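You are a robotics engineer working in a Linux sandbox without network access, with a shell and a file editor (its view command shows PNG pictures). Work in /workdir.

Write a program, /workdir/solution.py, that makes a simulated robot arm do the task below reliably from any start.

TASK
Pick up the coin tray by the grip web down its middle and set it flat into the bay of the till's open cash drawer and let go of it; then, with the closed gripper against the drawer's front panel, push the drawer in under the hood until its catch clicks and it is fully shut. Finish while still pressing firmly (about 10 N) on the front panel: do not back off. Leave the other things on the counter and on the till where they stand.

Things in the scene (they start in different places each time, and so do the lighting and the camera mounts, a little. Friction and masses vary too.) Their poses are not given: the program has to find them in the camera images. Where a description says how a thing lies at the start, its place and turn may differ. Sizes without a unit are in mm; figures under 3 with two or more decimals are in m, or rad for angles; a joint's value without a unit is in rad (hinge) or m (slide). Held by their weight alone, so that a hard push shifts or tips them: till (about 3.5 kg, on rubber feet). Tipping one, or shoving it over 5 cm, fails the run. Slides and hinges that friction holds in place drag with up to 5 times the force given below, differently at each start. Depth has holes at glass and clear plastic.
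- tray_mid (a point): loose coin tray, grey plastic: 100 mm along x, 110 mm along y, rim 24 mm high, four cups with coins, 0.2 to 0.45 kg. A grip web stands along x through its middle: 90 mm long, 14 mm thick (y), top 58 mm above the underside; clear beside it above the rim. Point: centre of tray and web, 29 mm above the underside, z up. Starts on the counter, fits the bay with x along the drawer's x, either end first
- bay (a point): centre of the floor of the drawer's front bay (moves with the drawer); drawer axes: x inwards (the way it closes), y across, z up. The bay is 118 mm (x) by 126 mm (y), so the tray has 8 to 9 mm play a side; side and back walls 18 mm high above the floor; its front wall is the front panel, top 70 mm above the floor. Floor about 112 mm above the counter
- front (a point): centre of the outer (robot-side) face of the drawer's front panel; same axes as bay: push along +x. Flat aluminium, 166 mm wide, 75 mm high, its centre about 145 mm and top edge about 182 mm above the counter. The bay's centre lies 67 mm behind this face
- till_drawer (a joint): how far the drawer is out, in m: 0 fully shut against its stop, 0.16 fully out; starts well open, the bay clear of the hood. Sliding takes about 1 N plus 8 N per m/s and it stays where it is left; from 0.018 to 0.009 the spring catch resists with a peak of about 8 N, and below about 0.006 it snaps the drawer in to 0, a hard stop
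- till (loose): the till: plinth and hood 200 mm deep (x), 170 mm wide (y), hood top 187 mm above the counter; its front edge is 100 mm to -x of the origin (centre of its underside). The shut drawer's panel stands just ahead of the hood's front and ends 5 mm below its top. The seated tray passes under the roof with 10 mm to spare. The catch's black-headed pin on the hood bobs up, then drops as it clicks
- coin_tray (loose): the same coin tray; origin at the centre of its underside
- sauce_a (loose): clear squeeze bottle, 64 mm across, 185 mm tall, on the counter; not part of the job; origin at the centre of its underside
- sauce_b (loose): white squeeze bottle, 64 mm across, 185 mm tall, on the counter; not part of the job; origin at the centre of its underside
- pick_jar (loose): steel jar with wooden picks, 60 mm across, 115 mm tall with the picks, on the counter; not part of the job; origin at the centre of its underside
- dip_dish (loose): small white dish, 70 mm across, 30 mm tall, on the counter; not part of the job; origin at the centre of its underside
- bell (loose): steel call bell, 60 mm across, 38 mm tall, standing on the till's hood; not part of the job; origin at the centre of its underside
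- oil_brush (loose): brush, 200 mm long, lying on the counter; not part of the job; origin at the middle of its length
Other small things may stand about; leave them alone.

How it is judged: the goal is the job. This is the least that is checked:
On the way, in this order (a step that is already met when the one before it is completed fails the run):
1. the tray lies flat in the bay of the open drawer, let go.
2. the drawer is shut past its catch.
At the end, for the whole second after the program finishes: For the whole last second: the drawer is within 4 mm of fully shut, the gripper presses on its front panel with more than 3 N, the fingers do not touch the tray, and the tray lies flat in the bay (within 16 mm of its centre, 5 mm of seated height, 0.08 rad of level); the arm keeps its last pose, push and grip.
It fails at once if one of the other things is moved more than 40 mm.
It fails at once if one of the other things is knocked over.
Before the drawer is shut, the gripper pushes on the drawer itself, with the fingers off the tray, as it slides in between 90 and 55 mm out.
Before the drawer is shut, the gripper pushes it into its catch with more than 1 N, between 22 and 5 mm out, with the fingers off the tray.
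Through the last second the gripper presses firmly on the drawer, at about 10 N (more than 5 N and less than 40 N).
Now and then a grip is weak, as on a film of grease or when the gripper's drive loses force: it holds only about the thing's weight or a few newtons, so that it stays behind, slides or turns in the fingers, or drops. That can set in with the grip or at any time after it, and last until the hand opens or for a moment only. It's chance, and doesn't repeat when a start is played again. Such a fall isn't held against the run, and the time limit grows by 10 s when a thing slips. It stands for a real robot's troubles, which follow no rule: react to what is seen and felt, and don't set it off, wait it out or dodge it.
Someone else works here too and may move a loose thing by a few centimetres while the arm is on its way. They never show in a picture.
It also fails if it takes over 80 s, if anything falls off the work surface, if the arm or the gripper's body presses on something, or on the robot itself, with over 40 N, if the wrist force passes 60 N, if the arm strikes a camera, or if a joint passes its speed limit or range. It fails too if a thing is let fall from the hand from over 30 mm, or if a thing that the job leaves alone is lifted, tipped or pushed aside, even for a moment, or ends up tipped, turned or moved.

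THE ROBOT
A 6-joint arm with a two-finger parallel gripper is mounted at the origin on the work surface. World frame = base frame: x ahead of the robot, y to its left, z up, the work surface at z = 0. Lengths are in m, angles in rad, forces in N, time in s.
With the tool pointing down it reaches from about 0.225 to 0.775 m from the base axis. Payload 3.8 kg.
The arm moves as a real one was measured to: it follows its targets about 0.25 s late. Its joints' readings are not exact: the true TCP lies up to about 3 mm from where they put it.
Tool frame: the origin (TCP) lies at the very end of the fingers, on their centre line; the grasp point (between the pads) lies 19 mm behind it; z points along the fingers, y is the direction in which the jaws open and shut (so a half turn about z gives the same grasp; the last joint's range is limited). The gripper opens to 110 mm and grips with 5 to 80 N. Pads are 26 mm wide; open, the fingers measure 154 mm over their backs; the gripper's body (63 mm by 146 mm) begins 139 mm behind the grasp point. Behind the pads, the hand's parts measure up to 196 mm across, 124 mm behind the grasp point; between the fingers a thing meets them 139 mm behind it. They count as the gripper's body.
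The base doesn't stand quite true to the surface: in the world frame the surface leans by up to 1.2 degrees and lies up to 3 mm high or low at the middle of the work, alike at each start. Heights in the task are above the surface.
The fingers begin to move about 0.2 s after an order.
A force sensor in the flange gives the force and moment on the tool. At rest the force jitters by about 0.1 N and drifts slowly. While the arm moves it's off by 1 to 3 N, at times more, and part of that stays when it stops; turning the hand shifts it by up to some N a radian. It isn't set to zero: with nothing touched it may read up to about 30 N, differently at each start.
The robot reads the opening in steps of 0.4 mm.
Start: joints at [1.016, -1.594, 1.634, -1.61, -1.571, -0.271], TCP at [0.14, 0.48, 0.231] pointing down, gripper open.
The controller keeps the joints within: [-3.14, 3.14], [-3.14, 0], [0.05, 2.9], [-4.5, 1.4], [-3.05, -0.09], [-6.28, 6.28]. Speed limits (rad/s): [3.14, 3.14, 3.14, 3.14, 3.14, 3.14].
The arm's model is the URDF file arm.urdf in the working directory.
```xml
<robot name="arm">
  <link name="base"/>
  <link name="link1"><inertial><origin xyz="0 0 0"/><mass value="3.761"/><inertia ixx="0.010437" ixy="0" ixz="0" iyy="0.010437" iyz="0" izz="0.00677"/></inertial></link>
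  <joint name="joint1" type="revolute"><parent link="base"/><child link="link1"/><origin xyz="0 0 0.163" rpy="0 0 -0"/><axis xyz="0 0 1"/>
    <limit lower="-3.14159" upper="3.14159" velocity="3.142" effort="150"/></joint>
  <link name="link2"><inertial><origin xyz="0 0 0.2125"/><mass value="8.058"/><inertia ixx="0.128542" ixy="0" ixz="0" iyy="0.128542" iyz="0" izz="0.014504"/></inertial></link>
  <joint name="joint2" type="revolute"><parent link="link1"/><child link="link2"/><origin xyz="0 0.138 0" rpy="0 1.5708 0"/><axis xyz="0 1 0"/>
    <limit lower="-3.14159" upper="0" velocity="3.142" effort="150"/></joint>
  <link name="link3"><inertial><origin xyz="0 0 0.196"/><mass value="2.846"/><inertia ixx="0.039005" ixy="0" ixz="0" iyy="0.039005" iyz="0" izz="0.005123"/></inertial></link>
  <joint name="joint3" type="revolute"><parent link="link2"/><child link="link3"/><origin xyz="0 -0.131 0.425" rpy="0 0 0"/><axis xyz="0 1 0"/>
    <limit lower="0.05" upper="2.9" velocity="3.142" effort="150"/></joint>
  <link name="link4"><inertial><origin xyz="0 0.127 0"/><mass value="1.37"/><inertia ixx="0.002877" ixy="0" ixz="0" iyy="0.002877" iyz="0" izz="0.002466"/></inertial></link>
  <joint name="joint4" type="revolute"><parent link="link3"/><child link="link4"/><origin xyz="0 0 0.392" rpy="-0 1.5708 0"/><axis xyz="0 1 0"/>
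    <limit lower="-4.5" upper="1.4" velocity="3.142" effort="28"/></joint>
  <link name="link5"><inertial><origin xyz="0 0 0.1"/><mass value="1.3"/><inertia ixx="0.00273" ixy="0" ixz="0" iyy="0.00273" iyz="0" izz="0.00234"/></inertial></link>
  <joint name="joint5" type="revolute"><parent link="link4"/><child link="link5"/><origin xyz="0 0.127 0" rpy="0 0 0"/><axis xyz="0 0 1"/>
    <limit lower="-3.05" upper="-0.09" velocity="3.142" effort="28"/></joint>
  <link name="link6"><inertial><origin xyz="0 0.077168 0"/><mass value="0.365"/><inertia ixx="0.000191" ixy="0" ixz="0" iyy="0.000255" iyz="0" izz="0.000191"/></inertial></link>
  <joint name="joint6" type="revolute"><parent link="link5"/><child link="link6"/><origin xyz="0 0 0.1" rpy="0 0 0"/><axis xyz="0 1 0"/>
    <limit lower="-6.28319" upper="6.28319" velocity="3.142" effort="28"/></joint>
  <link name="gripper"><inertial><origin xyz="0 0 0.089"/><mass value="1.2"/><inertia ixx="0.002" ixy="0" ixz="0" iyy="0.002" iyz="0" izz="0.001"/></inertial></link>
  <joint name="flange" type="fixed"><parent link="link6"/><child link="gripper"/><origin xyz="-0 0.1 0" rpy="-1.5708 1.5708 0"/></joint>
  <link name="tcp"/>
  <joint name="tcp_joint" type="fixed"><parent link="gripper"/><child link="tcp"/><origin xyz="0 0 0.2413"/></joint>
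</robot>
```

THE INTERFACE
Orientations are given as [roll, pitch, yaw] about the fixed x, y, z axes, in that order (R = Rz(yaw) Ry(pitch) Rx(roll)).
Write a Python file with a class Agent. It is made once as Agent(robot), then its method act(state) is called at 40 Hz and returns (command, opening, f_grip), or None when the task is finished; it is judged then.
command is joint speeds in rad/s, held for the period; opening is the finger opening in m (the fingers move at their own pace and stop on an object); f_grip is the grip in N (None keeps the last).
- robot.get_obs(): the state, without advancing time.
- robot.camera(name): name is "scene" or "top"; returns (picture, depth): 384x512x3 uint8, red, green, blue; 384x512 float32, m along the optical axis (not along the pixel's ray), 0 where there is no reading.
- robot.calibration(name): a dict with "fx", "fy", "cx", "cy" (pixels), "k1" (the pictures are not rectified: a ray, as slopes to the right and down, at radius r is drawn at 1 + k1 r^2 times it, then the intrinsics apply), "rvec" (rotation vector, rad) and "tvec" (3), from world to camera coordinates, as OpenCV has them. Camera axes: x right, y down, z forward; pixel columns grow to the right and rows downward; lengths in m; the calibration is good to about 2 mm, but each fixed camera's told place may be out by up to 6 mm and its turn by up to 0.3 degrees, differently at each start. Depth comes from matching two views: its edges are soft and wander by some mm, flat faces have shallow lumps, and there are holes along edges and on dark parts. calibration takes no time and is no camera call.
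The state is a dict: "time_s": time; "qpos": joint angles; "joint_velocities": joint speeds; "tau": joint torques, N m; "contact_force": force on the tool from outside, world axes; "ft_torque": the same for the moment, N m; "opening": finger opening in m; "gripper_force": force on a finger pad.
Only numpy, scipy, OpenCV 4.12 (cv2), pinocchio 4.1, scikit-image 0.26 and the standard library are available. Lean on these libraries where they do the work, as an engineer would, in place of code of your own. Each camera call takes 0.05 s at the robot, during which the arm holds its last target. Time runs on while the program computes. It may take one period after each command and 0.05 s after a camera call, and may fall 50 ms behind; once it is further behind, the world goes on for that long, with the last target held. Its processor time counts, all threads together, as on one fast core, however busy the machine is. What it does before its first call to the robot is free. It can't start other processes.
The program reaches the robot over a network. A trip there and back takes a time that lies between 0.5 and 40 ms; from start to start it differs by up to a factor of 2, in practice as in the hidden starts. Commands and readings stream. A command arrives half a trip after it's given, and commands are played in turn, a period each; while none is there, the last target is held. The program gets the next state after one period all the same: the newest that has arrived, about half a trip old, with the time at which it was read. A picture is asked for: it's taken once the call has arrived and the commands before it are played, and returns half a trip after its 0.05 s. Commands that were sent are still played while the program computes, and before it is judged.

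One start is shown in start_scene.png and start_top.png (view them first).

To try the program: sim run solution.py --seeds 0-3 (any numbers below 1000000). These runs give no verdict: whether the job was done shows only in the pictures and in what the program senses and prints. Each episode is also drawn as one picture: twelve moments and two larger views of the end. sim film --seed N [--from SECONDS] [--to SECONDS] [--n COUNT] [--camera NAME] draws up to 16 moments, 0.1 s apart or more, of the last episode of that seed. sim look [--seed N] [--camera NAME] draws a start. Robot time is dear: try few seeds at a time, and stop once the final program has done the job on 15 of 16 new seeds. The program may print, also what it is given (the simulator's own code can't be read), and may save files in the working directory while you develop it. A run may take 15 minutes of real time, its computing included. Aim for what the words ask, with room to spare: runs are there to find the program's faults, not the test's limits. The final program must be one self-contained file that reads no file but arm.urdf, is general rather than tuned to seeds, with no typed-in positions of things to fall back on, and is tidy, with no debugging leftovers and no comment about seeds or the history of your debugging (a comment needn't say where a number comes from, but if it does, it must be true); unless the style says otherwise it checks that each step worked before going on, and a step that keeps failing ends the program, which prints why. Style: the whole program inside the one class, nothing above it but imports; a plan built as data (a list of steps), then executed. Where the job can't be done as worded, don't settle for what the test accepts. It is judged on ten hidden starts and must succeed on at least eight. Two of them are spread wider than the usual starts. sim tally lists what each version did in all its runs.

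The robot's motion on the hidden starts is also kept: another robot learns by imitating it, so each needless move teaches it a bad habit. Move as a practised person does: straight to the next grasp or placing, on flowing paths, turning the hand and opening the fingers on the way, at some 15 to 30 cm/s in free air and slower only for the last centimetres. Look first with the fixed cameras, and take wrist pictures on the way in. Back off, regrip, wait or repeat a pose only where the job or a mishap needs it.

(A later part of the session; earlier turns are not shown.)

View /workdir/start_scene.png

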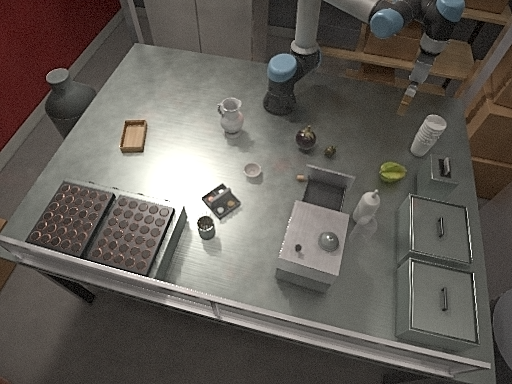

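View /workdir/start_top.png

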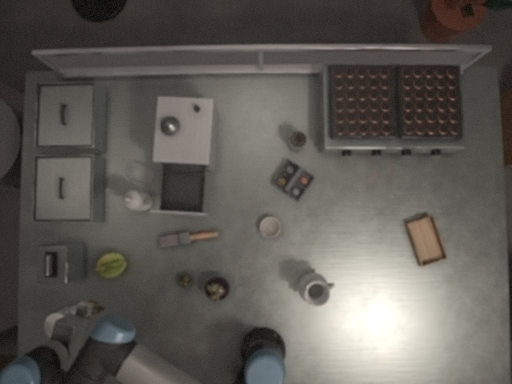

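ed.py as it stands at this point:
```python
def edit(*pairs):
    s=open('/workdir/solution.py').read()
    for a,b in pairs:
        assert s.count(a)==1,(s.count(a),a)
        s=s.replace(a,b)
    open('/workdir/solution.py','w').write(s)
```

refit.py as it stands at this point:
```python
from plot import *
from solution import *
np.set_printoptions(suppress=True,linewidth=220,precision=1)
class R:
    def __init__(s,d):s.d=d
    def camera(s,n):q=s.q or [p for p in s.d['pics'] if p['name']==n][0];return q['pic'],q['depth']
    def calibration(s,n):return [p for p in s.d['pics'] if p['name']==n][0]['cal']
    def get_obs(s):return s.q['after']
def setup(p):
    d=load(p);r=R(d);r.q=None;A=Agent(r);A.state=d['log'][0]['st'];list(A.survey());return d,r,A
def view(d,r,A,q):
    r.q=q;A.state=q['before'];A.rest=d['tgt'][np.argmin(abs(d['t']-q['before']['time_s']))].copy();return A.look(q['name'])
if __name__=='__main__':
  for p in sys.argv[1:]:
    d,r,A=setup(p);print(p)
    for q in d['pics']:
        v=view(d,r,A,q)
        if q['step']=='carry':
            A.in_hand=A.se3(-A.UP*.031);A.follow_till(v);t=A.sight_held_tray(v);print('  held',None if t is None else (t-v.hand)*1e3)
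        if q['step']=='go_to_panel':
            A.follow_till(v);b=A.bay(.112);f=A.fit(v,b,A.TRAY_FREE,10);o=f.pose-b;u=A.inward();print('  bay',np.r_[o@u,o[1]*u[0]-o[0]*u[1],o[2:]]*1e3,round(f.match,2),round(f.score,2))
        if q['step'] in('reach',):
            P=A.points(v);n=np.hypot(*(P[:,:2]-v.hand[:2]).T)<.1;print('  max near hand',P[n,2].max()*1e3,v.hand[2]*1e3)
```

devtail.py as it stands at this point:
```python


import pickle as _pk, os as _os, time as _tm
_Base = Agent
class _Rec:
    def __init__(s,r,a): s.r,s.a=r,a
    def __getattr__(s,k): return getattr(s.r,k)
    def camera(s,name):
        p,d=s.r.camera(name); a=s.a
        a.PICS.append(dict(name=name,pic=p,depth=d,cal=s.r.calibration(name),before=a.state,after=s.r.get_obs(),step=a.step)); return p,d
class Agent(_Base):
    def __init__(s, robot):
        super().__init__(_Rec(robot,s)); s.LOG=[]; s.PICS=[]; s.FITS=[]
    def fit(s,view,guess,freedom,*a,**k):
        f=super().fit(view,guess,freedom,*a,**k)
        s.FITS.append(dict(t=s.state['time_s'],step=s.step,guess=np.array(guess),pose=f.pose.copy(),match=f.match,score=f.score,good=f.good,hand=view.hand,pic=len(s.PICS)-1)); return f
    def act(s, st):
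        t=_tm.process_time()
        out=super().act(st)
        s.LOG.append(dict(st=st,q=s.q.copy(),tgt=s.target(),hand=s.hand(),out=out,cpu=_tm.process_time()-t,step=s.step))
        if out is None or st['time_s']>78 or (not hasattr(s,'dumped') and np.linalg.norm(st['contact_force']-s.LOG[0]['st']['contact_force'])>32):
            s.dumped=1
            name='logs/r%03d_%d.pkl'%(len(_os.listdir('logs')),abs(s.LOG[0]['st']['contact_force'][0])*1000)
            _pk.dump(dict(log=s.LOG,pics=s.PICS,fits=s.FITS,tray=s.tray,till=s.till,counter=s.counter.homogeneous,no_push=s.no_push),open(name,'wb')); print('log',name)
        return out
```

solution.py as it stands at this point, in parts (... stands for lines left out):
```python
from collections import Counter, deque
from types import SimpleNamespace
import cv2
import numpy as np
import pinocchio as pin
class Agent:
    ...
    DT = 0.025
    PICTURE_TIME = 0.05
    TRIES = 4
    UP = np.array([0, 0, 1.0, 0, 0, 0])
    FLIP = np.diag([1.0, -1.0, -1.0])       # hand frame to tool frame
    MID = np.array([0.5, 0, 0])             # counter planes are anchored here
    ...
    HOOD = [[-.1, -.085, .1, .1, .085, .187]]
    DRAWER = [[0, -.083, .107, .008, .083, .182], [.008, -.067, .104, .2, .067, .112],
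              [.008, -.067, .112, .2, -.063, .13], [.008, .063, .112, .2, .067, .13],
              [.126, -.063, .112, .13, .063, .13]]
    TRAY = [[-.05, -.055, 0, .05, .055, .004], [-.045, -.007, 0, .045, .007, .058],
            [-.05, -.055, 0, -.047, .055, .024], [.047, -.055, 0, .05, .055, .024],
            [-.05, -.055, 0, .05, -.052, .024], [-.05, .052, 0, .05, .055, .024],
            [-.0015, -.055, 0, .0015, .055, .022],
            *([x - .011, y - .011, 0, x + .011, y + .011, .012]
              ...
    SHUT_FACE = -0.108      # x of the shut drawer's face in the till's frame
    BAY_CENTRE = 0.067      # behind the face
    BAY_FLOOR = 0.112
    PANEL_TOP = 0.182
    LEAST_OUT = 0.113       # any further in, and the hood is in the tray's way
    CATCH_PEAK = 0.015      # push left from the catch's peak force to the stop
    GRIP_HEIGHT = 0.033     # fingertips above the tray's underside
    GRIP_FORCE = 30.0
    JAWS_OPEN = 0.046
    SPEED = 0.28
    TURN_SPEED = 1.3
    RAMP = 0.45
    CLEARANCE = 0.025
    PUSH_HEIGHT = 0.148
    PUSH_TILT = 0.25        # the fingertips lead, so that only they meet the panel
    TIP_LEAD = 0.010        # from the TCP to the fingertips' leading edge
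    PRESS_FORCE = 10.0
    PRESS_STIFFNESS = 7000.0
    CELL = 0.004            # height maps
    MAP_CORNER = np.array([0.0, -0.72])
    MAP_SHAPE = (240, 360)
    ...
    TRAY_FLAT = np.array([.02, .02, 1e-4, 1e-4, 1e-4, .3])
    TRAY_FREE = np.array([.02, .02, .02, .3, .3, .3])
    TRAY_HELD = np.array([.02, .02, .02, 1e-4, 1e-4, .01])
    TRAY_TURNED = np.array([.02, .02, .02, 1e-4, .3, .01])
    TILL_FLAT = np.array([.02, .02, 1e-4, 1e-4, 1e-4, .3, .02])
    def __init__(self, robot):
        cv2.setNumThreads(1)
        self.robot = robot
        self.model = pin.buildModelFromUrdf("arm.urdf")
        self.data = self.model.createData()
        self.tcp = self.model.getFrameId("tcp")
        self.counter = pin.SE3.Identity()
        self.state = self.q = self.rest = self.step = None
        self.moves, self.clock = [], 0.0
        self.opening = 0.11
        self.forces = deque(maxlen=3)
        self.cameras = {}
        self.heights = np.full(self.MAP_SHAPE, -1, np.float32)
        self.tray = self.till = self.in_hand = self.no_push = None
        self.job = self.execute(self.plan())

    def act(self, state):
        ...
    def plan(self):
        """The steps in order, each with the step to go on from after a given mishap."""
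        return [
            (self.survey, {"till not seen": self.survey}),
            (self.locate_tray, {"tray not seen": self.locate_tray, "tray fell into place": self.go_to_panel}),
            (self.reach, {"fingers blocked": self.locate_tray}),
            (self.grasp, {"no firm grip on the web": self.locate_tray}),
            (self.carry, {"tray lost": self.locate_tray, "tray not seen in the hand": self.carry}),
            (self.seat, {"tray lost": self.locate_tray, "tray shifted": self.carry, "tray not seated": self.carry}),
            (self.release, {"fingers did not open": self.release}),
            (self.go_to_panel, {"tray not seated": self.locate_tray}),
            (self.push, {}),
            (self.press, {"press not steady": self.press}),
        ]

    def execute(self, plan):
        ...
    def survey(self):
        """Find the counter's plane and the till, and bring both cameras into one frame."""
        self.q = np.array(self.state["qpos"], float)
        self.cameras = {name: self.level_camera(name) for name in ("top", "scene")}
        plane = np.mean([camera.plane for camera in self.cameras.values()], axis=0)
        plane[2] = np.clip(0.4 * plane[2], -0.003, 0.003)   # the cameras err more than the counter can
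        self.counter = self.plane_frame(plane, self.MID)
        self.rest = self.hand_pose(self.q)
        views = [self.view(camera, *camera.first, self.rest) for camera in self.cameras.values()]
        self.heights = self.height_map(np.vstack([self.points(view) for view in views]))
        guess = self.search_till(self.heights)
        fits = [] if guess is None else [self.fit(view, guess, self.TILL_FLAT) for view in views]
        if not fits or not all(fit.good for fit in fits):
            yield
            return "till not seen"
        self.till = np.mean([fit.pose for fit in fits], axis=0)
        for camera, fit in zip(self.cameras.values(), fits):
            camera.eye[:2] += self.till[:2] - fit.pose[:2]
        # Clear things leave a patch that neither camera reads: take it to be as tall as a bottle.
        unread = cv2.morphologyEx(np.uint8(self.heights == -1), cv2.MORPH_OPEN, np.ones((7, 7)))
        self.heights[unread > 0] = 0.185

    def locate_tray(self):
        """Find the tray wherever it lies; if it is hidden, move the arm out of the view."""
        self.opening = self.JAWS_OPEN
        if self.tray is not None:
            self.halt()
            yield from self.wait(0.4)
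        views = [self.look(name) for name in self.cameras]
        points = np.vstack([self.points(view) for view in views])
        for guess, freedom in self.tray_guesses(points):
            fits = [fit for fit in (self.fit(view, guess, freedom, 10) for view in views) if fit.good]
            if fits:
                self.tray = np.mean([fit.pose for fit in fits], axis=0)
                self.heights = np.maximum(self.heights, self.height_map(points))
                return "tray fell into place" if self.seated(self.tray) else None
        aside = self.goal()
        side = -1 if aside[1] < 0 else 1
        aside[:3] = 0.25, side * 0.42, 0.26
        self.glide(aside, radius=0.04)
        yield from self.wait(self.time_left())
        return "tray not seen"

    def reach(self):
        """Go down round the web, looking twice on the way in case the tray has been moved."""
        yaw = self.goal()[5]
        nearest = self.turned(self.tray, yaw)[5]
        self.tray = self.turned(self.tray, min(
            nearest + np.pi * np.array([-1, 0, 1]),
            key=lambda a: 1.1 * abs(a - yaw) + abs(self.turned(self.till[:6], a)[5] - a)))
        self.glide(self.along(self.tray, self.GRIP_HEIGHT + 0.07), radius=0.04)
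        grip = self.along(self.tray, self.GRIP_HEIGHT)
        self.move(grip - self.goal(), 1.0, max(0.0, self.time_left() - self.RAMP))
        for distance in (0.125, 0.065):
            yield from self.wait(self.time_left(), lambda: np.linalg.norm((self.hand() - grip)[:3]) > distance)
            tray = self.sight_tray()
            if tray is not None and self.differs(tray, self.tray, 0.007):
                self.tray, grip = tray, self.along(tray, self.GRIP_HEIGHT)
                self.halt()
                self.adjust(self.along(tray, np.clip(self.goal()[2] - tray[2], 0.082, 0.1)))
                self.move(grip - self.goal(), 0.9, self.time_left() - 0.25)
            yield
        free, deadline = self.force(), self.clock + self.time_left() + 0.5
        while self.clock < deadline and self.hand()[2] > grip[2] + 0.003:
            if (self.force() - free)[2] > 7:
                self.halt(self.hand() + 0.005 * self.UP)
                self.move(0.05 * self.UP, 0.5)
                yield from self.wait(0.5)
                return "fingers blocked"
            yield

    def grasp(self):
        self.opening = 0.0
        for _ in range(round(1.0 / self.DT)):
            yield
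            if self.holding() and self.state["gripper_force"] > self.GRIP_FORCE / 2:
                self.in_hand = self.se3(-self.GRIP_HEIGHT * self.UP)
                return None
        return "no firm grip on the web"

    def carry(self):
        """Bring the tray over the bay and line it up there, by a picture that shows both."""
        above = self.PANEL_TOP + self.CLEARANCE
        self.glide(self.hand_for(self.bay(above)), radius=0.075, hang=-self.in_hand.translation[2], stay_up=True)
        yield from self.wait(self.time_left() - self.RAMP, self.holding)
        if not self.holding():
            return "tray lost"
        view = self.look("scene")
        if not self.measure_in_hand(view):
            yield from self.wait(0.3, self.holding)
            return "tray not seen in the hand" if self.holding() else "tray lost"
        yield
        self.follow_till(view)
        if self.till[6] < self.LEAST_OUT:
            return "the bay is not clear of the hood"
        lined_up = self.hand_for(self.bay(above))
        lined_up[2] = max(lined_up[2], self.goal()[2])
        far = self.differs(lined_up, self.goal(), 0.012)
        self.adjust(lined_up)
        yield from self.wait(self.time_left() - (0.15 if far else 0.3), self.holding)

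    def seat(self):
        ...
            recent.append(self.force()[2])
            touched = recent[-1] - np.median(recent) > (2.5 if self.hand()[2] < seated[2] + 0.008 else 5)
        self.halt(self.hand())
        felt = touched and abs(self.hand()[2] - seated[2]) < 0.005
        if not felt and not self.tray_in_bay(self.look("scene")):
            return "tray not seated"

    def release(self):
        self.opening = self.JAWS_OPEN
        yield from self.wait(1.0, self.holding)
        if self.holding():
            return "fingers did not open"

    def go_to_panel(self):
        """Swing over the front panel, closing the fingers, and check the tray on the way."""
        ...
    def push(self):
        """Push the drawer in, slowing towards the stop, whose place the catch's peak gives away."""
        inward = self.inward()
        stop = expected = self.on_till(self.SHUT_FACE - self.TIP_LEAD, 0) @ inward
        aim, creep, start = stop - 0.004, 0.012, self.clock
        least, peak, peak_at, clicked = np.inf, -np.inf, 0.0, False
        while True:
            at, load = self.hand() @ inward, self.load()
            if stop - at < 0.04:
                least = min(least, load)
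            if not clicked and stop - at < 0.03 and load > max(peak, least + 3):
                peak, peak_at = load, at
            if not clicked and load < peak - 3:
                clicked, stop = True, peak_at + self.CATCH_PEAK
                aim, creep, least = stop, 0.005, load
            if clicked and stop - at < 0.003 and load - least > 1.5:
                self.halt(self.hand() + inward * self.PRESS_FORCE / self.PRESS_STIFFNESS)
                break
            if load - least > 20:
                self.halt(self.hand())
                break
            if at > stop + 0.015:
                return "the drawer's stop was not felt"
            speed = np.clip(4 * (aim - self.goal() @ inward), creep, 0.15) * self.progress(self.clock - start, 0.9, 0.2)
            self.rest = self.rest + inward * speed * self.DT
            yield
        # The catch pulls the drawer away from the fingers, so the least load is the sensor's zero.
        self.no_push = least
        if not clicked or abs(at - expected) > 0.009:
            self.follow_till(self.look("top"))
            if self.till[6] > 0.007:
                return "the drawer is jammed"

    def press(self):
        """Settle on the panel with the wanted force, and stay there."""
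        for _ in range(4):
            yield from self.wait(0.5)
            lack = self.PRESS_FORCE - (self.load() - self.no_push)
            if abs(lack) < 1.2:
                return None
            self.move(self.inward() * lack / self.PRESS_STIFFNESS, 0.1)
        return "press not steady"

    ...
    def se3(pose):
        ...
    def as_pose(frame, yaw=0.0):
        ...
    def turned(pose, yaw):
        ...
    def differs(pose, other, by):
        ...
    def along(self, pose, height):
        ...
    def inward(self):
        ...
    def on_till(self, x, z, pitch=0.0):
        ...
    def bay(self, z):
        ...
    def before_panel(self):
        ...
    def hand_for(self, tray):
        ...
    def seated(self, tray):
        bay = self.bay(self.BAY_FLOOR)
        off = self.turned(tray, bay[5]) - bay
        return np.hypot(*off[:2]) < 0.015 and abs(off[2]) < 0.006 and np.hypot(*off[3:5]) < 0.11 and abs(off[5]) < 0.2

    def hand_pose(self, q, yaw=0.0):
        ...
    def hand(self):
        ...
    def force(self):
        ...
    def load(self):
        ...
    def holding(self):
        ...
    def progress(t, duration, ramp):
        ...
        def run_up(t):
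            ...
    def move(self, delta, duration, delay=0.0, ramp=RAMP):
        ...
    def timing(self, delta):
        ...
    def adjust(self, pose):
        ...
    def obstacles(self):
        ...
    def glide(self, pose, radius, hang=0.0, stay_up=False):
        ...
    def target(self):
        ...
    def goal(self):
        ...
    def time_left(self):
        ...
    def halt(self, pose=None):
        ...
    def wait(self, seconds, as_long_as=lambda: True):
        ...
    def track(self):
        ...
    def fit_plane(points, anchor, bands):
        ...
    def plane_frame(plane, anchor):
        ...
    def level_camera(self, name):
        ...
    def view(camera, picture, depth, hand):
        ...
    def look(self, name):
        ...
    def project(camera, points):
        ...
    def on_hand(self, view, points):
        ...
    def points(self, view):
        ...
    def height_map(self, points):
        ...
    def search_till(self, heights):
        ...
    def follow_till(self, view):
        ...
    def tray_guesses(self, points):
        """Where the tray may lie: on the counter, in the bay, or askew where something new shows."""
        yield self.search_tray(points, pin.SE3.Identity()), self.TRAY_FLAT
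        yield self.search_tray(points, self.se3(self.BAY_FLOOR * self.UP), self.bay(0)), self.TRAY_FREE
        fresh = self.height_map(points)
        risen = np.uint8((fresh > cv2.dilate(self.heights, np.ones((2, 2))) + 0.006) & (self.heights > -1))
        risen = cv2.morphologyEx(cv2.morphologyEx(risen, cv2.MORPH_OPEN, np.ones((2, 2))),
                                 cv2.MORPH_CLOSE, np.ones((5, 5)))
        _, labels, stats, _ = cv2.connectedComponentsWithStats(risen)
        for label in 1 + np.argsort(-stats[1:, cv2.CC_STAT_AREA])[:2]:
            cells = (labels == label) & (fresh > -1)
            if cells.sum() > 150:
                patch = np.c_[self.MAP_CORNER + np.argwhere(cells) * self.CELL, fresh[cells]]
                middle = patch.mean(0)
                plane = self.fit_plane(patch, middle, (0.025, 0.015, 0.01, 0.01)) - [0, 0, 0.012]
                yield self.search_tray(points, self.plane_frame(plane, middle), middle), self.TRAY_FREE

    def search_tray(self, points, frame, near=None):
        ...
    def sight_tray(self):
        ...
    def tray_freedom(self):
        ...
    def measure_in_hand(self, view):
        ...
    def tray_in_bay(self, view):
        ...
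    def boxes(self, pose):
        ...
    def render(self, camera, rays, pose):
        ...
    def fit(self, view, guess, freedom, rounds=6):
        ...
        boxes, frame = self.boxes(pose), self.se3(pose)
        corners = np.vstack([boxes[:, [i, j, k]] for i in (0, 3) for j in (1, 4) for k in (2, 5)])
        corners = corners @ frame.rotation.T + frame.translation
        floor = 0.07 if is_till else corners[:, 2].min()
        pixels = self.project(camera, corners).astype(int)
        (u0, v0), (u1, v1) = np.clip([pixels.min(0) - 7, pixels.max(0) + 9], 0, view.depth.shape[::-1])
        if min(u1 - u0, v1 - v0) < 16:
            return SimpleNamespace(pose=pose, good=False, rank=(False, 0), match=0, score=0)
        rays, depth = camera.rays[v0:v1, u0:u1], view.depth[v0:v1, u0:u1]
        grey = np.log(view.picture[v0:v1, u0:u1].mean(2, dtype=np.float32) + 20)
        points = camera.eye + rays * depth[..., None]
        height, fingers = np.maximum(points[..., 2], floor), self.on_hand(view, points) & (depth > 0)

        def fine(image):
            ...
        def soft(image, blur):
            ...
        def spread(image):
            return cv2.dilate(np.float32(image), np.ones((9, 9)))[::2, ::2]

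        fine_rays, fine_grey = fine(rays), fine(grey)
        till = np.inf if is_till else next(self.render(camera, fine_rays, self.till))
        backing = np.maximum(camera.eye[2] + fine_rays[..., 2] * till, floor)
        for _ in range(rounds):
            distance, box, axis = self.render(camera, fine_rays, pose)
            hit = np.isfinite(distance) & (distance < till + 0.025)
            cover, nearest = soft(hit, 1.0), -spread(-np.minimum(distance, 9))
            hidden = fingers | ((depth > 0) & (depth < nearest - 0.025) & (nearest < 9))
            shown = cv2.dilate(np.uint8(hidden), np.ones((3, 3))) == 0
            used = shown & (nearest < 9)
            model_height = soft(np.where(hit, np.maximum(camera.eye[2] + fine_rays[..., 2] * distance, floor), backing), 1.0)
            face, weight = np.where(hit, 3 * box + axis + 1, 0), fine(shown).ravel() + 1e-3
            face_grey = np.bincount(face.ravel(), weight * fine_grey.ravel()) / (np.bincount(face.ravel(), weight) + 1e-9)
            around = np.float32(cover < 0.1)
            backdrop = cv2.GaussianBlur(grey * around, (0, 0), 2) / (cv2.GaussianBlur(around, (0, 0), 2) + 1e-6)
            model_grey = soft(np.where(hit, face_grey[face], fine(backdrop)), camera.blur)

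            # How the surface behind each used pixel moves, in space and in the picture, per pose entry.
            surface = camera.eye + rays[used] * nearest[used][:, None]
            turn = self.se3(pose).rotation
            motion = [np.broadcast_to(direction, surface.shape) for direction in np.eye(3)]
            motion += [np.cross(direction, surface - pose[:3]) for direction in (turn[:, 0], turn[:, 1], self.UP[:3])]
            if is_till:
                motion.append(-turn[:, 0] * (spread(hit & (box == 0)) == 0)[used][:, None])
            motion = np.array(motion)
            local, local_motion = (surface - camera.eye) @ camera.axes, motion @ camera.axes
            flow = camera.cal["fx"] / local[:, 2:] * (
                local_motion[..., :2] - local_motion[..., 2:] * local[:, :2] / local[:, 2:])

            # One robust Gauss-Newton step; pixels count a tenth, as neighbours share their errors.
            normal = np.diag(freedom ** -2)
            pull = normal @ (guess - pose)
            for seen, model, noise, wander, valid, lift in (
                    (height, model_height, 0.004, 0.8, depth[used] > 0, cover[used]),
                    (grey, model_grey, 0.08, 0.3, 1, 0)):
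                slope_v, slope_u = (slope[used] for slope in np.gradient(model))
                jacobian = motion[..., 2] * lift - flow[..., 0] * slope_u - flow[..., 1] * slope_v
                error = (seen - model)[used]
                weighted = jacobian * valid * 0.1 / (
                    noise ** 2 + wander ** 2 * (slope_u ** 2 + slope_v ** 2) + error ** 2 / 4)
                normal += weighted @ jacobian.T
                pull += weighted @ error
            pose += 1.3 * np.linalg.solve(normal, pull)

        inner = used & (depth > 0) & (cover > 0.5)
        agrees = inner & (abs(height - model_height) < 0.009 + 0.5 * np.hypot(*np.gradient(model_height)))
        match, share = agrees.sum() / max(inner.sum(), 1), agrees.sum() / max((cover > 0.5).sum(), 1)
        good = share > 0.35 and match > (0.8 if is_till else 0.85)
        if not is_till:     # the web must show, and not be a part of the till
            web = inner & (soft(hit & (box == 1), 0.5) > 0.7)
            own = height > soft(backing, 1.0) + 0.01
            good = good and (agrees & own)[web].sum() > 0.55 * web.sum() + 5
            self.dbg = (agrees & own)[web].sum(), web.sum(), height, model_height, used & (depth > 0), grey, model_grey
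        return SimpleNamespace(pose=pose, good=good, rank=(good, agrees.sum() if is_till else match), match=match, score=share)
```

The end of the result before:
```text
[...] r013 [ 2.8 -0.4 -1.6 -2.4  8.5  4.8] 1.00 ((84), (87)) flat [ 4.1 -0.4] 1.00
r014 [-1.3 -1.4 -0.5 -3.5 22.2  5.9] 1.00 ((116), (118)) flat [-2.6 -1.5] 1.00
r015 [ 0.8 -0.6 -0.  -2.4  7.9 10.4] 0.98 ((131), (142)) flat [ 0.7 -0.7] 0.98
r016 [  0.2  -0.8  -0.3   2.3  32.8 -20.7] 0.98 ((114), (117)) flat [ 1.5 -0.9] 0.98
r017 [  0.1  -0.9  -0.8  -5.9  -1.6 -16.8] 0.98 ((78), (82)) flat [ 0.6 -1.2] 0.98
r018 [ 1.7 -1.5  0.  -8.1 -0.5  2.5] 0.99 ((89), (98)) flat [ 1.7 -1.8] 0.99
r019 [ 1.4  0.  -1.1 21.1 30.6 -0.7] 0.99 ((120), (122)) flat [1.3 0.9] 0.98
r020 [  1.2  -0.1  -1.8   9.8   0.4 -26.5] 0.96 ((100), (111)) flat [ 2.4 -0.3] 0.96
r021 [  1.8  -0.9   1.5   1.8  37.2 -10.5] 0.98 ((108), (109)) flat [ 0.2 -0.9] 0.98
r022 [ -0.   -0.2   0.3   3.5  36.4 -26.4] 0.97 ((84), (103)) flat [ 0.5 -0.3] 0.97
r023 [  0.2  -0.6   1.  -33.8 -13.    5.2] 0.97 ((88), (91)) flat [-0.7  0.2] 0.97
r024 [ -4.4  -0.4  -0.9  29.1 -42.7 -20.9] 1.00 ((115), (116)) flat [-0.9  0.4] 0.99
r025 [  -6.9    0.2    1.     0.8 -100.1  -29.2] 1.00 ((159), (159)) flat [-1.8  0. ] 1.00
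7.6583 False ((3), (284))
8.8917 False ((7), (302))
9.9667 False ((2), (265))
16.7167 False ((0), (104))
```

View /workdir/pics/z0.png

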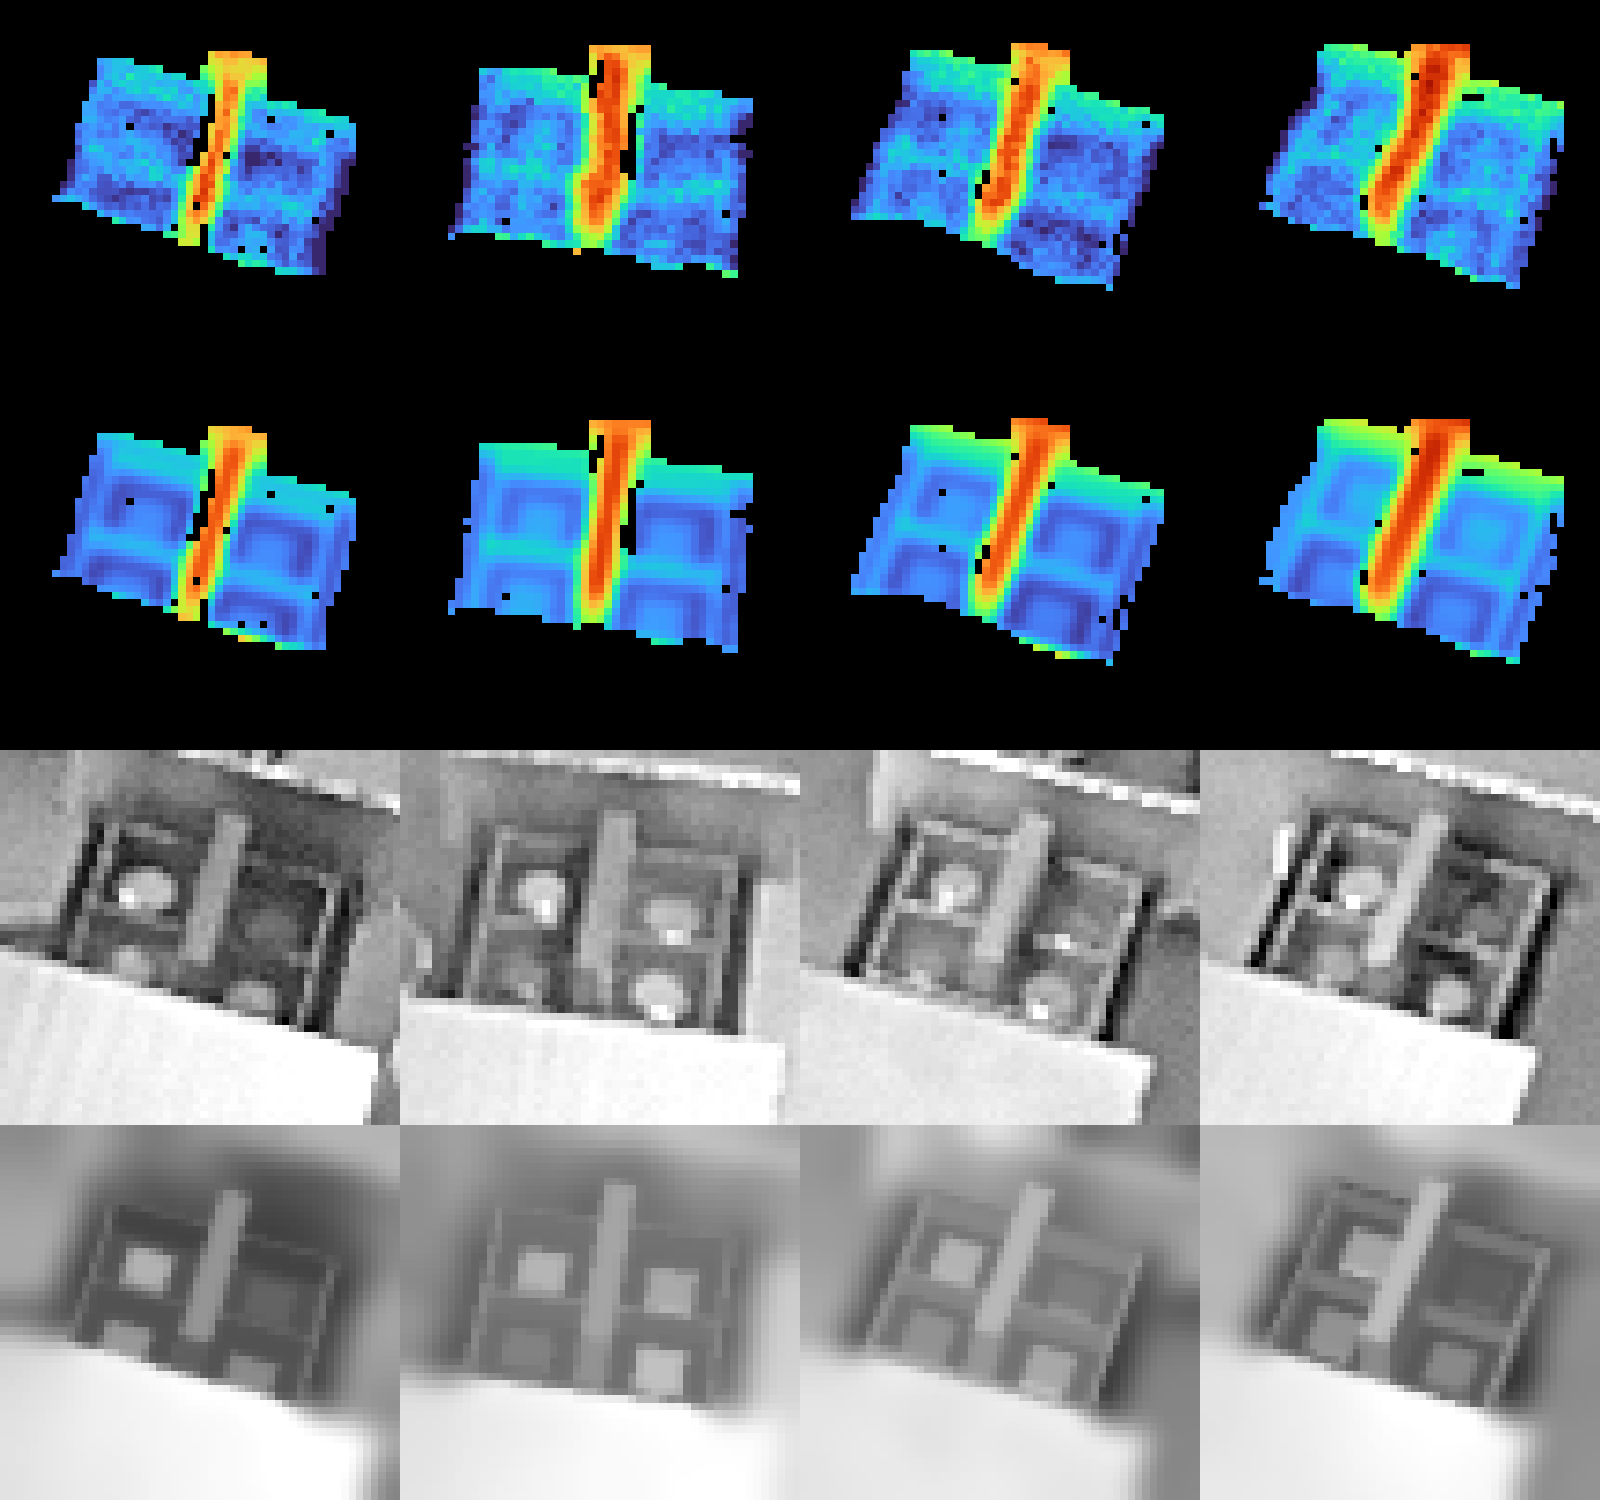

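```bash
cd /workdir; python3 - <<'E'
from ed import edit
s=open('solution.py').read()
def span(a,b): return s[s.index(a):s.index(b)]
edit(
("            self.dbg = (agrees & own)[web].sum(), web.sum(), height, model_height, used & (depth > 0), grey, model_grey\n",""),
(", match=match, score=share)",")"),(", match=0, score=0",""),
("        return np.hypot(*off[:2]) < 0.015 and abs(off[2]) < 0.006 and np.hypot(*off[3:5]) < 0.11 and abs(off[5]) < 0.2",
 "        return (abs(off) < [0.015, 0.013, 0.005, 0.1, 0.15, 0.2]).all()"),
(span("    def grasp(","    def carry("),'''    def grasp(self):
        """Close on the web, and check the opening and the force on the pads."""
        def weak():
            return self.state["gripper_force"] < self.GRIP_FORCE / 2

        self.opening = 0.0
        yield from self.wait(0.8, lambda: not self.holding())
        yield from self.wait(0.25, weak)
        if not self.holding():
            return "web missed"
        if weak():
            yield from self.release()
            return "grip too weak"
        self.in_hand = self.se3(-self.GRIP_HEIGHT * self.UP)

'''),
('{"no firm grip on the web": self.locate_tray}','{"web missed": self.locate_tray, "grip too weak": self.grasp}'),
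('''"tray not seen in the hand": self.carry}),''','''"tray snagged": self.carry,
                          "tray not seen in the hand": self.carry}),'''),
('''        yield from self.wait(self.time_left() - self.RAMP, self.holding)
        if not self.holding():
            return "tray lost"
''','''        free = self.force()
        while self.time_left() > self.RAMP:
            yield
            if not self.holding():
                return "tray lost"
            if np.linalg.norm(self.force() - free) > 28:
                self.halt(self.hand())
                return "tray snagged"
'''),
("while self.clock < deadline and self.hand()[2] > grip[2] + 0.003:","while self.clock < deadline and (self.time_left() > 0.2 or self.hand()[2] > grip[2] + 0.003):"),
('''            self.halt()
            yield from self.wait(0.4)
        views = [self.look(name) for name in self.cameras]
''','''            target = self.target()
            self.halt(target + self.UP * max(0.0, self.hand()[2] + 0.005 - target[2]))
            yield from self.wait(0.4)
        views = [self.look(name) for name in ("top", "scene")]
        self.follow_till(views[-1])
'''),
('''        side = -1 if aside[1] < 0 else 1
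        aside[:3] = 0.25, side * 0.42, 0.26
''','''        aside[:5] = 0.25, np.copysign(0.42, aside[1]), 0.26, 0, 0
'''),
('''        yield self.search_tray(points, pin.SE3.Identity()), self.TRAY_FLAT
''','''        yield self.search_tray(points, pin.SE3.Identity()), self.TRAY_FLAT
        till = self.se3(self.till)
        x, y, z = ((points - till.translation) @ till.rotation).T
        panel_or_hood = (abs(x - self.SHUT_FACE + self.till[6] - 0.004) < 0.01) | (abs(x) < 0.104)
        points = points[~(panel_or_hood & (abs(y) < 0.09) & (z < 0.195))]
'''),
("self.fit(view, guess, self.TILL_FLAT) for view in views]","self.fit(view, guess, self.TILL_FLAT, 8) for view in views]"),
('''    def release(self):
''','''    def release(self):
        """Open the fingers until they are off the web."""
'''),
("        self.no_push = least","        self.zero_load = least"),("self.in_hand = self.no_push = None","self.in_hand = self.zero_load = None"),("self.load() - self.no_push","self.load() - self.zero_load"),
)
E
sed -i 's/match=f.match,score=f.score/match=f.rank[1],score=0/; s/no_push=s.no_push/no_push=s.zero_load/' devtail.py
cat > t12.py <<'E'
from refit import *
for p in sorted(glob.glob('logs/*'))[1:]:
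    d,r,A=setup(p);v=[A.view(c,*c.first,A.rest) for c in A.cameras.values()]
    print(p[5:9],[(np.round((A.fit(w,A.till,A.TILL_FLAT,12).pose-A.till)[[0,1,5,6]]*1e3,1)).tolist() for w in v],end=' ')
    # the search that follows a drop, on the picture with the tray in the bay
    for q in d['pics']:
        if q['step']=='go_to_panel':
            w=view(d,r,A,q)
            for i,(g,fr) in enumerate(A.tray_guesses(A.points(w))):
                f=A.fit(w,g,fr,10);print(i,f.good,f.good and A.seated(f.pose),end='; ')
    print()
E
OMP_NUM_THREADS=1 python3 t12.py; awk 'length>120{print FILENAME":"FNR}' solution.py; sed -n 1,330p solution.py
```

```text
r001 [[-0.0, -0.0, 0.9, 0.9], [0.0, 0.0, -0.2, -0.7]] 0 False False; 1 True True; 2 False False; 3 False False; 
r002 [[-0.0, -0.0, -0.5, -0.8], [0.0, -0.1, 1.2, 0.9]] 0 False False; 1 True True; 2 True True; 3 False False; 
r003 [[0.0, 0.0, -1.5, -0.7], [0.0, -0.1, 1.5, 0.7]] 0 False False; 1 True True; 2 True True; 
r004 [[0.2, -0.0, -1.9, -1.0], [0.0, -0.0, 2.6, 1.2]] 0 False False; 1 True True; 2 True True; 
r005 [[-0.0, 0.0, -0.6, 0.9], [-0.0, 0.0, 0.2, -1.0]] 0 False False; 1 True True; 2 True True; 
r006 [[-0.0, 0.0, -2.6, 1.2], [-0.0, -0.0, 2.8, -0.8]] 0 False False; 1 True True; 2 True True; 3 False False; 
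r007 [[-0.0, -0.0, -3.0, 1.3], [0.0, 0.0, 3.0, -1.3]] 0 False False; 1 True True; 2 True True; 3 False False; 
r008 [[-0.1, -0.0, 0.8, -0.4], [0.0, -0.0, -0.5, 1.3]] 0 False False; 1 True True; 2 True True; 
r009 [[0.0, 0.1, 0.2, -1.0], [0.0, 0.0, -2.7, 1.1]] 0 False False; 1 True True; 2 True True; 
r010 [[0.0, 0.0, -2.3, 1.2], [0.0, 0.0, 2.2, -1.1]] 0 False False; 1 True True; 2 True True; 3 False False; 
r011 [[-0.1, 0.0, -3.8, -0.4], [0.0, 0.0, 3.9, 0.3]] 0 False False; 1 True True; 2 True True; 3 False False; 
r012 [[0.1, -0.0, 1.2, -0.8], [0.0, 0.0, -1.2, 0.9]] 0 False False; 1 True True; 2 True True; 
r013 [[0.0, -0.0, 1.6, 1.4], [0.0, -0.0, -0.9, -1.2]] 0 False False; 1 True True; 2 False False; 
r014 [[0.2, 0.0, 3.0, 0.4], [0.0, 0.0, -3.0, -0.1]] 0 False False; 1 True True; 2 True True; 
r015 [[0.0, 0.0, -0.2, -1.4], [-0.0, -0.0, 0.0, 1.4]] 0 False False; 1 True True; 2 True True; 
r016 [[0.0, -0.0, 2.3, 1.2], [0.0, 0.0, -2.3, -1.2]] 0 False False; 1 True True; 2 True True; 3 False False; 
r017 [[0.0, -0.0, -2.6, 0.8], [0.0, -0.0, 3.3, -0.8]] 0 False False; 1 True True; 2 False False; 3 False False; 
r018 [[-0.1, -0.0, -0.4, 0.3], [0.0, -0.0, 0.3, -0.4]] 0 False False; 1 True True; 2 True True; 3 False False; 
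r019 [[0.0, 0.1, 0.9, 1.8], [-0.0, 0.0, -1.5, -0.6]] 0 False False; 1 True True; 2 True True; 3 False False; 
r020 [[0.0, -0.0, 3.7, 0.4], [0.0, -0.0, -3.9, -0.4]] 0 False False; 1 True True; 2 True True; 3 False False; 
r021 [[0.0, -0.0, 4.1, -0.2], [0.0, 0.0, -4.8, 0.3]] 0 False False; 1 True True; 2 True True; 
r022 [[0.0, -0.0, -2.6, 1.2], [-0.0, 0.0, 2.6, -1.1]] 0 False False; 1 True True; 2 True True; 3 False False; 
r023 [[0.1, -0.0, -2.4, 0.0], [0.0, 0.0, 2.7, 0.1]] 0 False False; 1 True True; 2 True False; 3 False False; 
r024 [[0.0, -0.0, -2.1, 0.5], [0.0, -0.0, 2.2, -0.5]] 0 False False; 1 True True; 2 False False; 3 False False; 
r025 [[0.0, -0.0, 5.6, 0.0], [0.0, 0.0, -5.9, 0.0]] 0 False False; 1 True True; 2 False False; 3 True True; 
r026 [[-0.0, -0.1, 1.6, 3.0], [0.1, -0.0, -0.3, -2.8]] 
solution.py:747
solution.py:749
from collections import Counter, deque
from types import SimpleNamespace

import cv2
import numpy as np
import pinocchio as pin


class Agent:
    """Seats the coin tray in the till's drawer, then pushes the drawer shut.

    Poses are [x, y, z, roll, pitch, yaw] in the counter frame, whose z = 0 is the leaning counter.
    With zero angles the hand points down and has its jaws along y. The till's pose has a seventh
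    entry: how far the drawer is out. Steps are generators that yield once per control period and
    return None when they worked, or else the name of what went wrong.
    """

    DT = 0.025
    PICTURE_TIME = 0.05
    TRIES = 4
    UP = np.array([0, 0, 1.0, 0, 0, 0])
    FLIP = np.diag([1.0, -1.0, -1.0])       # hand frame to tool frame
    MID = np.array([0.5, 0, 0])             # counter planes are anchored here

    # Shapes, as boxes [x0, y0, z0, x1, y1, z1]. The drawer's x starts at its front face.
    HOOD = [[-.1, -.085, .1, .1, .085, .187]]
    DRAWER = [[0, -.083, .107, .008, .083, .182], [.008, -.067, .104, .2, .067, .112],
              [.008, -.067, .112, .2, -.063, .13], [.008, .063, .112, .2, .067, .13],
              [.126, -.063, .112, .13, .063, .13]]
    TRAY = [[-.05, -.055, 0, .05, .055, .004], [-.045, -.007, 0, .045, .007, .058],
            [-.05, -.055, 0, -.047, .055, .024], [.047, -.055, 0, .05, .055, .024],
            [-.05, -.055, 0, .05, -.052, .024], [-.05, .052, 0, .05, .055, .024],
            [-.0015, -.055, 0, .0015, .055, .022],
            *([x - .011, y - .011, 0, x + .011, y + .011, .012]
              for x in (-.0235, .0235) for y in (-.0295, .0295))]
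    SHUT_FACE = -0.108      # x of the shut drawer's face in the till's frame
    BAY_CENTRE = 0.067      # behind the face
    BAY_FLOOR = 0.112
    PANEL_TOP = 0.182
    LEAST_OUT = 0.113       # any further in, and the hood is in the tray's way
    CATCH_PEAK = 0.015      # push left from the catch's peak force to the stop

    GRIP_HEIGHT = 0.033     # fingertips above the tray's underside
    GRIP_FORCE = 30.0
    JAWS_OPEN = 0.046
    SPEED = 0.28
    TURN_SPEED = 1.3
    RAMP = 0.45
    CLEARANCE = 0.025
    PUSH_HEIGHT = 0.148
    PUSH_TILT = 0.25        # the fingertips lead, so that only they meet the panel
    TIP_LEAD = 0.010        # from the TCP to the fingertips' leading edge
    PRESS_FORCE = 10.0
    PRESS_STIFFNESS = 7000.0

    CELL = 0.004            # height maps
    MAP_CORNER = np.array([0.0, -0.72])
    MAP_SHAPE = (240, 360)

    # How far a fit may stray from its first guess, per pose entry.
    TRAY_FLAT = np.array([.02, .02, 1e-4, 1e-4, 1e-4, .3])
    TRAY_FREE = np.array([.02, .02, .02, .3, .3, .3])
    TRAY_HELD = np.array([.02, .02, .02, 1e-4, 1e-4, .01])
    TRAY_TURNED = np.array([.02, .02, .02, 1e-4, .3, .01])
    TILL_FLAT = np.array([.02, .02, 1e-4, 1e-4, 1e-4, .3, .02])

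    def __init__(self, robot):
        cv2.setNumThreads(1)
        self.robot = robot
        self.model = pin.buildModelFromUrdf("arm.urdf")
        self.data = self.model.createData()
        self.tcp = self.model.getFrameId("tcp")
        self.counter = pin.SE3.Identity()
        self.state = self.q = self.rest = self.step = None
        self.moves, self.clock = [], 0.0
        self.opening = 0.11
        self.forces = deque(maxlen=3)
        self.cameras = {}
        self.heights = np.full(self.MAP_SHAPE, -1, np.float32)
        self.tray = self.till = self.in_hand = self.zero_load = None
        self.job = self.execute(self.plan())

    def act(self, state):
        self.state = state
        self.forces.append(np.array(state["contact_force"], float))
        try:
            next(self.job)
        except StopIteration:
            return None
        self.clock += self.DT
        return self.track(), self.opening, self.GRIP_FORCE

    # ------------------------------------------------------------------ the plan

    def plan(self):
        """The steps in order, each with the step to go on from after a given mishap."""
        return [
            (self.survey, {"till not seen": self.survey}),
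            (self.locate_tray, {"tray not seen": self.locate_tray, "tray fell into place": self.go_to_panel}),
            (self.reach, {"fingers blocked": self.locate_tray}),
            (self.grasp, {"web missed": self.locate_tray, "grip too weak": self.grasp}),
            (self.carry, {"tray lost": self.locate_tray, "tray snagged": self.carry,
                          "tray not seen in the hand": self.carry}),
            (self.seat, {"tray lost": self.locate_tray, "tray shifted": self.carry, "tray not seated": self.carry}),
            (self.release, {"fingers did not open": self.release}),
            (self.go_to_panel, {"tray not seated": self.locate_tray}),
            (self.push, {}),
            (self.press, {"press not steady": self.press}),
        ]

    def execute(self, plan):
        steps = [step for step, _ in plan]
        failures = Counter()
        index = 0
        while index < len(plan):
            step, remedies = plan[index]
            self.step = step.__name__
            mishap = yield from step()
            if mishap is None:
                index += 1
                continue
            failures[self.step] += 1
            if mishap not in remedies or failures[self.step] >= self.TRIES:
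                print(f"Giving up at '{self.step}': {mishap}.")
                return
            print(f"{self.state['time_s']:.1f} s, '{self.step}': {mishap}.")
            index = steps.index(remedies[mishap])
        print("The tray is in the drawer and the drawer is shut.")

    # ------------------------------------------------------------------ the steps

    def survey(self):
        """Find the counter's plane and the till, and bring both cameras into one frame."""
        self.q = np.array(self.state["qpos"], float)
        self.cameras = {name: self.level_camera(name) for name in ("top", "scene")}
        plane = np.mean([camera.plane for camera in self.cameras.values()], axis=0)
        plane[2] = np.clip(0.4 * plane[2], -0.003, 0.003)   # the cameras err more than the counter can
        self.counter = self.plane_frame(plane, self.MID)
        self.rest = self.hand_pose(self.q)
        views = [self.view(camera, *camera.first, self.rest) for camera in self.cameras.values()]
        self.heights = self.height_map(np.vstack([self.points(view) for view in views]))
        guess = self.search_till(self.heights)
        fits = [] if guess is None else [self.fit(view, guess, self.TILL_FLAT, 8) for view in views]
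        if not fits or not all(fit.good for fit in fits):
            yield
            return "till not seen"
        self.till = np.mean([fit.pose for fit in fits], axis=0)
        for camera, fit in zip(self.cameras.values(), fits):
            camera.eye[:2] += self.till[:2] - fit.pose[:2]
        # Clear things leave a patch that neither camera reads: take it to be as tall as a bottle.
        unread = cv2.morphologyEx(np.uint8(self.heights == -1), cv2.MORPH_OPEN, np.ones((7, 7)))
        self.heights[unread > 0] = 0.185

    def locate_tray(self):
        """Find the tray wherever it lies; if it is hidden, move the arm out of the view."""
        self.opening = self.JAWS_OPEN
        if self.tray is not None:
            target = self.target()
            self.halt(target + self.UP * max(0.0, self.hand()[2] + 0.005 - target[2]))
            yield from self.wait(0.4)
        views = [self.look(name) for name in ("top", "scene")]
        self.follow_till(views[-1])
        points = np.vstack([self.points(view) for view in views])
        for guess, freedom in self.tray_guesses(points):
            fits = [fit for fit in (self.fit(view, guess, freedom, 10) for view in views) if fit.good]
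            if fits:
                self.tray = np.mean([fit.pose for fit in fits], axis=0)
                self.heights = np.maximum(self.heights, self.height_map(points))
                return "tray fell into place" if self.seated(self.tray) else None
        aside = self.goal()
        aside[:5] = 0.25, np.copysign(0.42, aside[1]), 0.26, 0, 0
        self.glide(aside, radius=0.04)
        yield from self.wait(self.time_left())
        return "tray not seen"

    def reach(self):
        """Go down round the web, looking twice on the way in case the tray has been moved."""
        yaw = self.goal()[5]
        nearest = self.turned(self.tray, yaw)[5]
        self.tray = self.turned(self.tray, min(
            nearest + np.pi * np.array([-1, 0, 1]),
            key=lambda a: 1.1 * abs(a - yaw) + abs(self.turned(self.till[:6], a)[5] - a)))
        self.glide(self.along(self.tray, self.GRIP_HEIGHT + 0.07), radius=0.04)
        grip = self.along(self.tray, self.GRIP_HEIGHT)
        self.move(grip - self.goal(), 1.0, max(0.0, self.time_left() - self.RAMP))
        for distance in (0.125, 0.065):
            yield from self.wait(self.time_left(), lambda: np.linalg.norm((self.hand() - grip)[:3]) > distance)
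            tray = self.sight_tray()
            if tray is not None and self.differs(tray, self.tray, 0.007):
                self.tray, grip = tray, self.along(tray, self.GRIP_HEIGHT)
                self.halt()
                self.adjust(self.along(tray, np.clip(self.goal()[2] - tray[2], 0.082, 0.1)))
                self.move(grip - self.goal(), 0.9, self.time_left() - 0.25)
            yield
        free, deadline = self.force(), self.clock + self.time_left() + 0.5
        while self.clock < deadline and (self.time_left() > 0.2 or self.hand()[2] > grip[2] + 0.003):
            if (self.force() - free)[2] > 7:
                self.halt(self.hand() + 0.005 * self.UP)
                self.move(0.05 * self.UP, 0.5)
                yield from self.wait(0.5)
                return "fingers blocked"
            yield

    def grasp(self):
        """Close on the web, and check the opening and the force on the pads."""
        def weak():
            return self.state["gripper_force"] < self.GRIP_FORCE / 2

        self.opening = 0.0
        yield from self.wait(0.8, lambda: not self.holding())
        yield from self.wait(0.25, weak)
        if not self.holding():
            return "web missed"
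        if weak():
            yield from self.release()
            return "grip too weak"
        self.in_hand = self.se3(-self.GRIP_HEIGHT * self.UP)

    def carry(self):
        """Bring the tray over the bay and line it up there, by a picture that shows both."""
        above = self.PANEL_TOP + self.CLEARANCE
        self.glide(self.hand_for(self.bay(above)), radius=0.075, hang=-self.in_hand.translation[2], stay_up=True)
        free = self.force()
        while self.time_left() > self.RAMP:
            yield
            if not self.holding():
                return "tray lost"
            if np.linalg.norm(self.force() - free) > 28:
                self.halt(self.hand())
                return "tray snagged"
        view = self.look("scene")
        if not self.measure_in_hand(view):
            yield from self.wait(0.3, self.holding)
            return "tray not seen in the hand" if self.holding() else "tray lost"
        yield
        self.follow_till(view)
        if self.till[6] < self.LEAST_OUT:
            return "the bay is not clear of the hood"
        lined_up = self.hand_for(self.bay(above))
        lined_up[2] = max(lined_up[2], self.goal()[2])
        far = self.differs(lined_up, self.goal(), 0.012)
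        self.adjust(lined_up)
        yield from self.wait(self.time_left() - (0.15 if far else 0.3), self.holding)

    def seat(self):
        """Lower the tray until the bay's floor carries it, with a last look on the way down."""
        seated = self.hand_for(self.bay(self.BAY_FLOOR))
        self.move(self.UP * (seated[2] + 0.02 - self.goal()[2]), 0.85)
        self.move(self.UP * -0.018, 0.8, delay=0.55, ramp=0.3)
        self.move(self.UP * -0.009, 1.1, delay=1.05, ramp=0.2)
        deadline = self.clock + self.time_left() + 0.3
        yield from self.wait(0.85, lambda: self.holding() and self.hand()[2] > seated[2] + 0.082)
        if self.holding() and self.measure_in_hand(self.look("scene")):
            planned, seated = seated, self.hand_for(self.bay(self.BAY_FLOOR))
            if self.differs(seated, planned, 0.009):
                self.halt(self.hand())
                return "tray shifted"
            self.adjust(self.goal() + seated - planned)
        recent, touched = deque(maxlen=12), False
        while self.clock < deadline and not touched:
            yield
            if not self.holding():
                return "tray lost"
            recent.append(self.force()[2])
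            touched = recent[-1] - np.median(recent) > (2.5 if self.hand()[2] < seated[2] + 0.008 else 5)
        self.halt(self.hand())
        felt = touched and abs(self.hand()[2] - seated[2]) < 0.005
        if not felt and not self.tray_in_bay(self.look("scene")):
            return "tray not seated"

    def release(self):
        """Open the fingers until they are off the web."""
        self.opening = self.JAWS_OPEN
        yield from self.wait(1.0, self.holding)
        if self.holding():
            return "fingers did not open"

    def go_to_panel(self):
        """Swing over the front panel, closing the fingers, and check the tray on the way."""
        web_top = self.BAY_FLOOR + 0.058
        self.glide(self.before_panel(), radius=0.025)
        yield from self.wait(self.time_left(), lambda: self.hand()[2] < web_top)
        self.opening = 0.0
        yield from self.wait(self.time_left() - self.RAMP)
        view = self.look("scene")
        self.follow_till(view)
        yield
        if not self.tray_in_bay(view):
            return "tray not seated"
        if self.differs(self.before_panel(), self.goal(), 0.008):
            self.adjust(self.before_panel())
        yield from self.wait(self.time_left() - 0.25)

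    def push(self):
        """Push the drawer in, slowing towards the stop, whose place the catch's peak gives away."""
        inward = self.inward()
        stop = expected = self.on_till(self.SHUT_FACE - self.TIP_LEAD, 0) @ inward
        aim, creep, start = stop - 0.004, 0.012, self.clock
        least, peak, peak_at, clicked = np.inf, -np.inf, 0.0, False
        while True:
            at, load = self.hand() @ inward, self.load()
            if stop - at < 0.04:
                least = min(least, load)
            if not clicked and stop - at < 0.03 and load > max(peak, least + 3):
                peak, peak_at = load, at
            if not clicked and load < peak - 3:
                clicked, stop = True, peak_at + self.CATCH_PEAK
                aim, creep, least = stop, 0.005, load
            if clicked and stop - at < 0.003 and load - least > 1.5:
                self.halt(self.hand() + inward * self.PRESS_FORCE / self.PRESS_STIFFNESS)
                break
            if load - least > 20:
                self.halt(self.hand())
                break
            if at > stop + 0.015:
                return "the drawer's stop was not felt"
            speed = np.clip(4 * (aim - self.goal() @ inward), creep, 0.15) * self.progress(self.clock - start, 0.9, 0.2)
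            self.rest = self.rest + inward * speed * self.DT
            yield
        # The catch pulls the drawer away from the fingers, so the least load is the sensor's zero.
        self.zero_load = least
        if not clicked or abs(at - expected) > 0.009:
            self.follow_till(self.look("top"))
            if self.till[6] > 0.007:
                return "the drawer is jammed"

    def press(self):
        """Settle on the panel with the wanted force, and stay there."""
        for _ in range(4):
            yield from self.wait(0.5)
```

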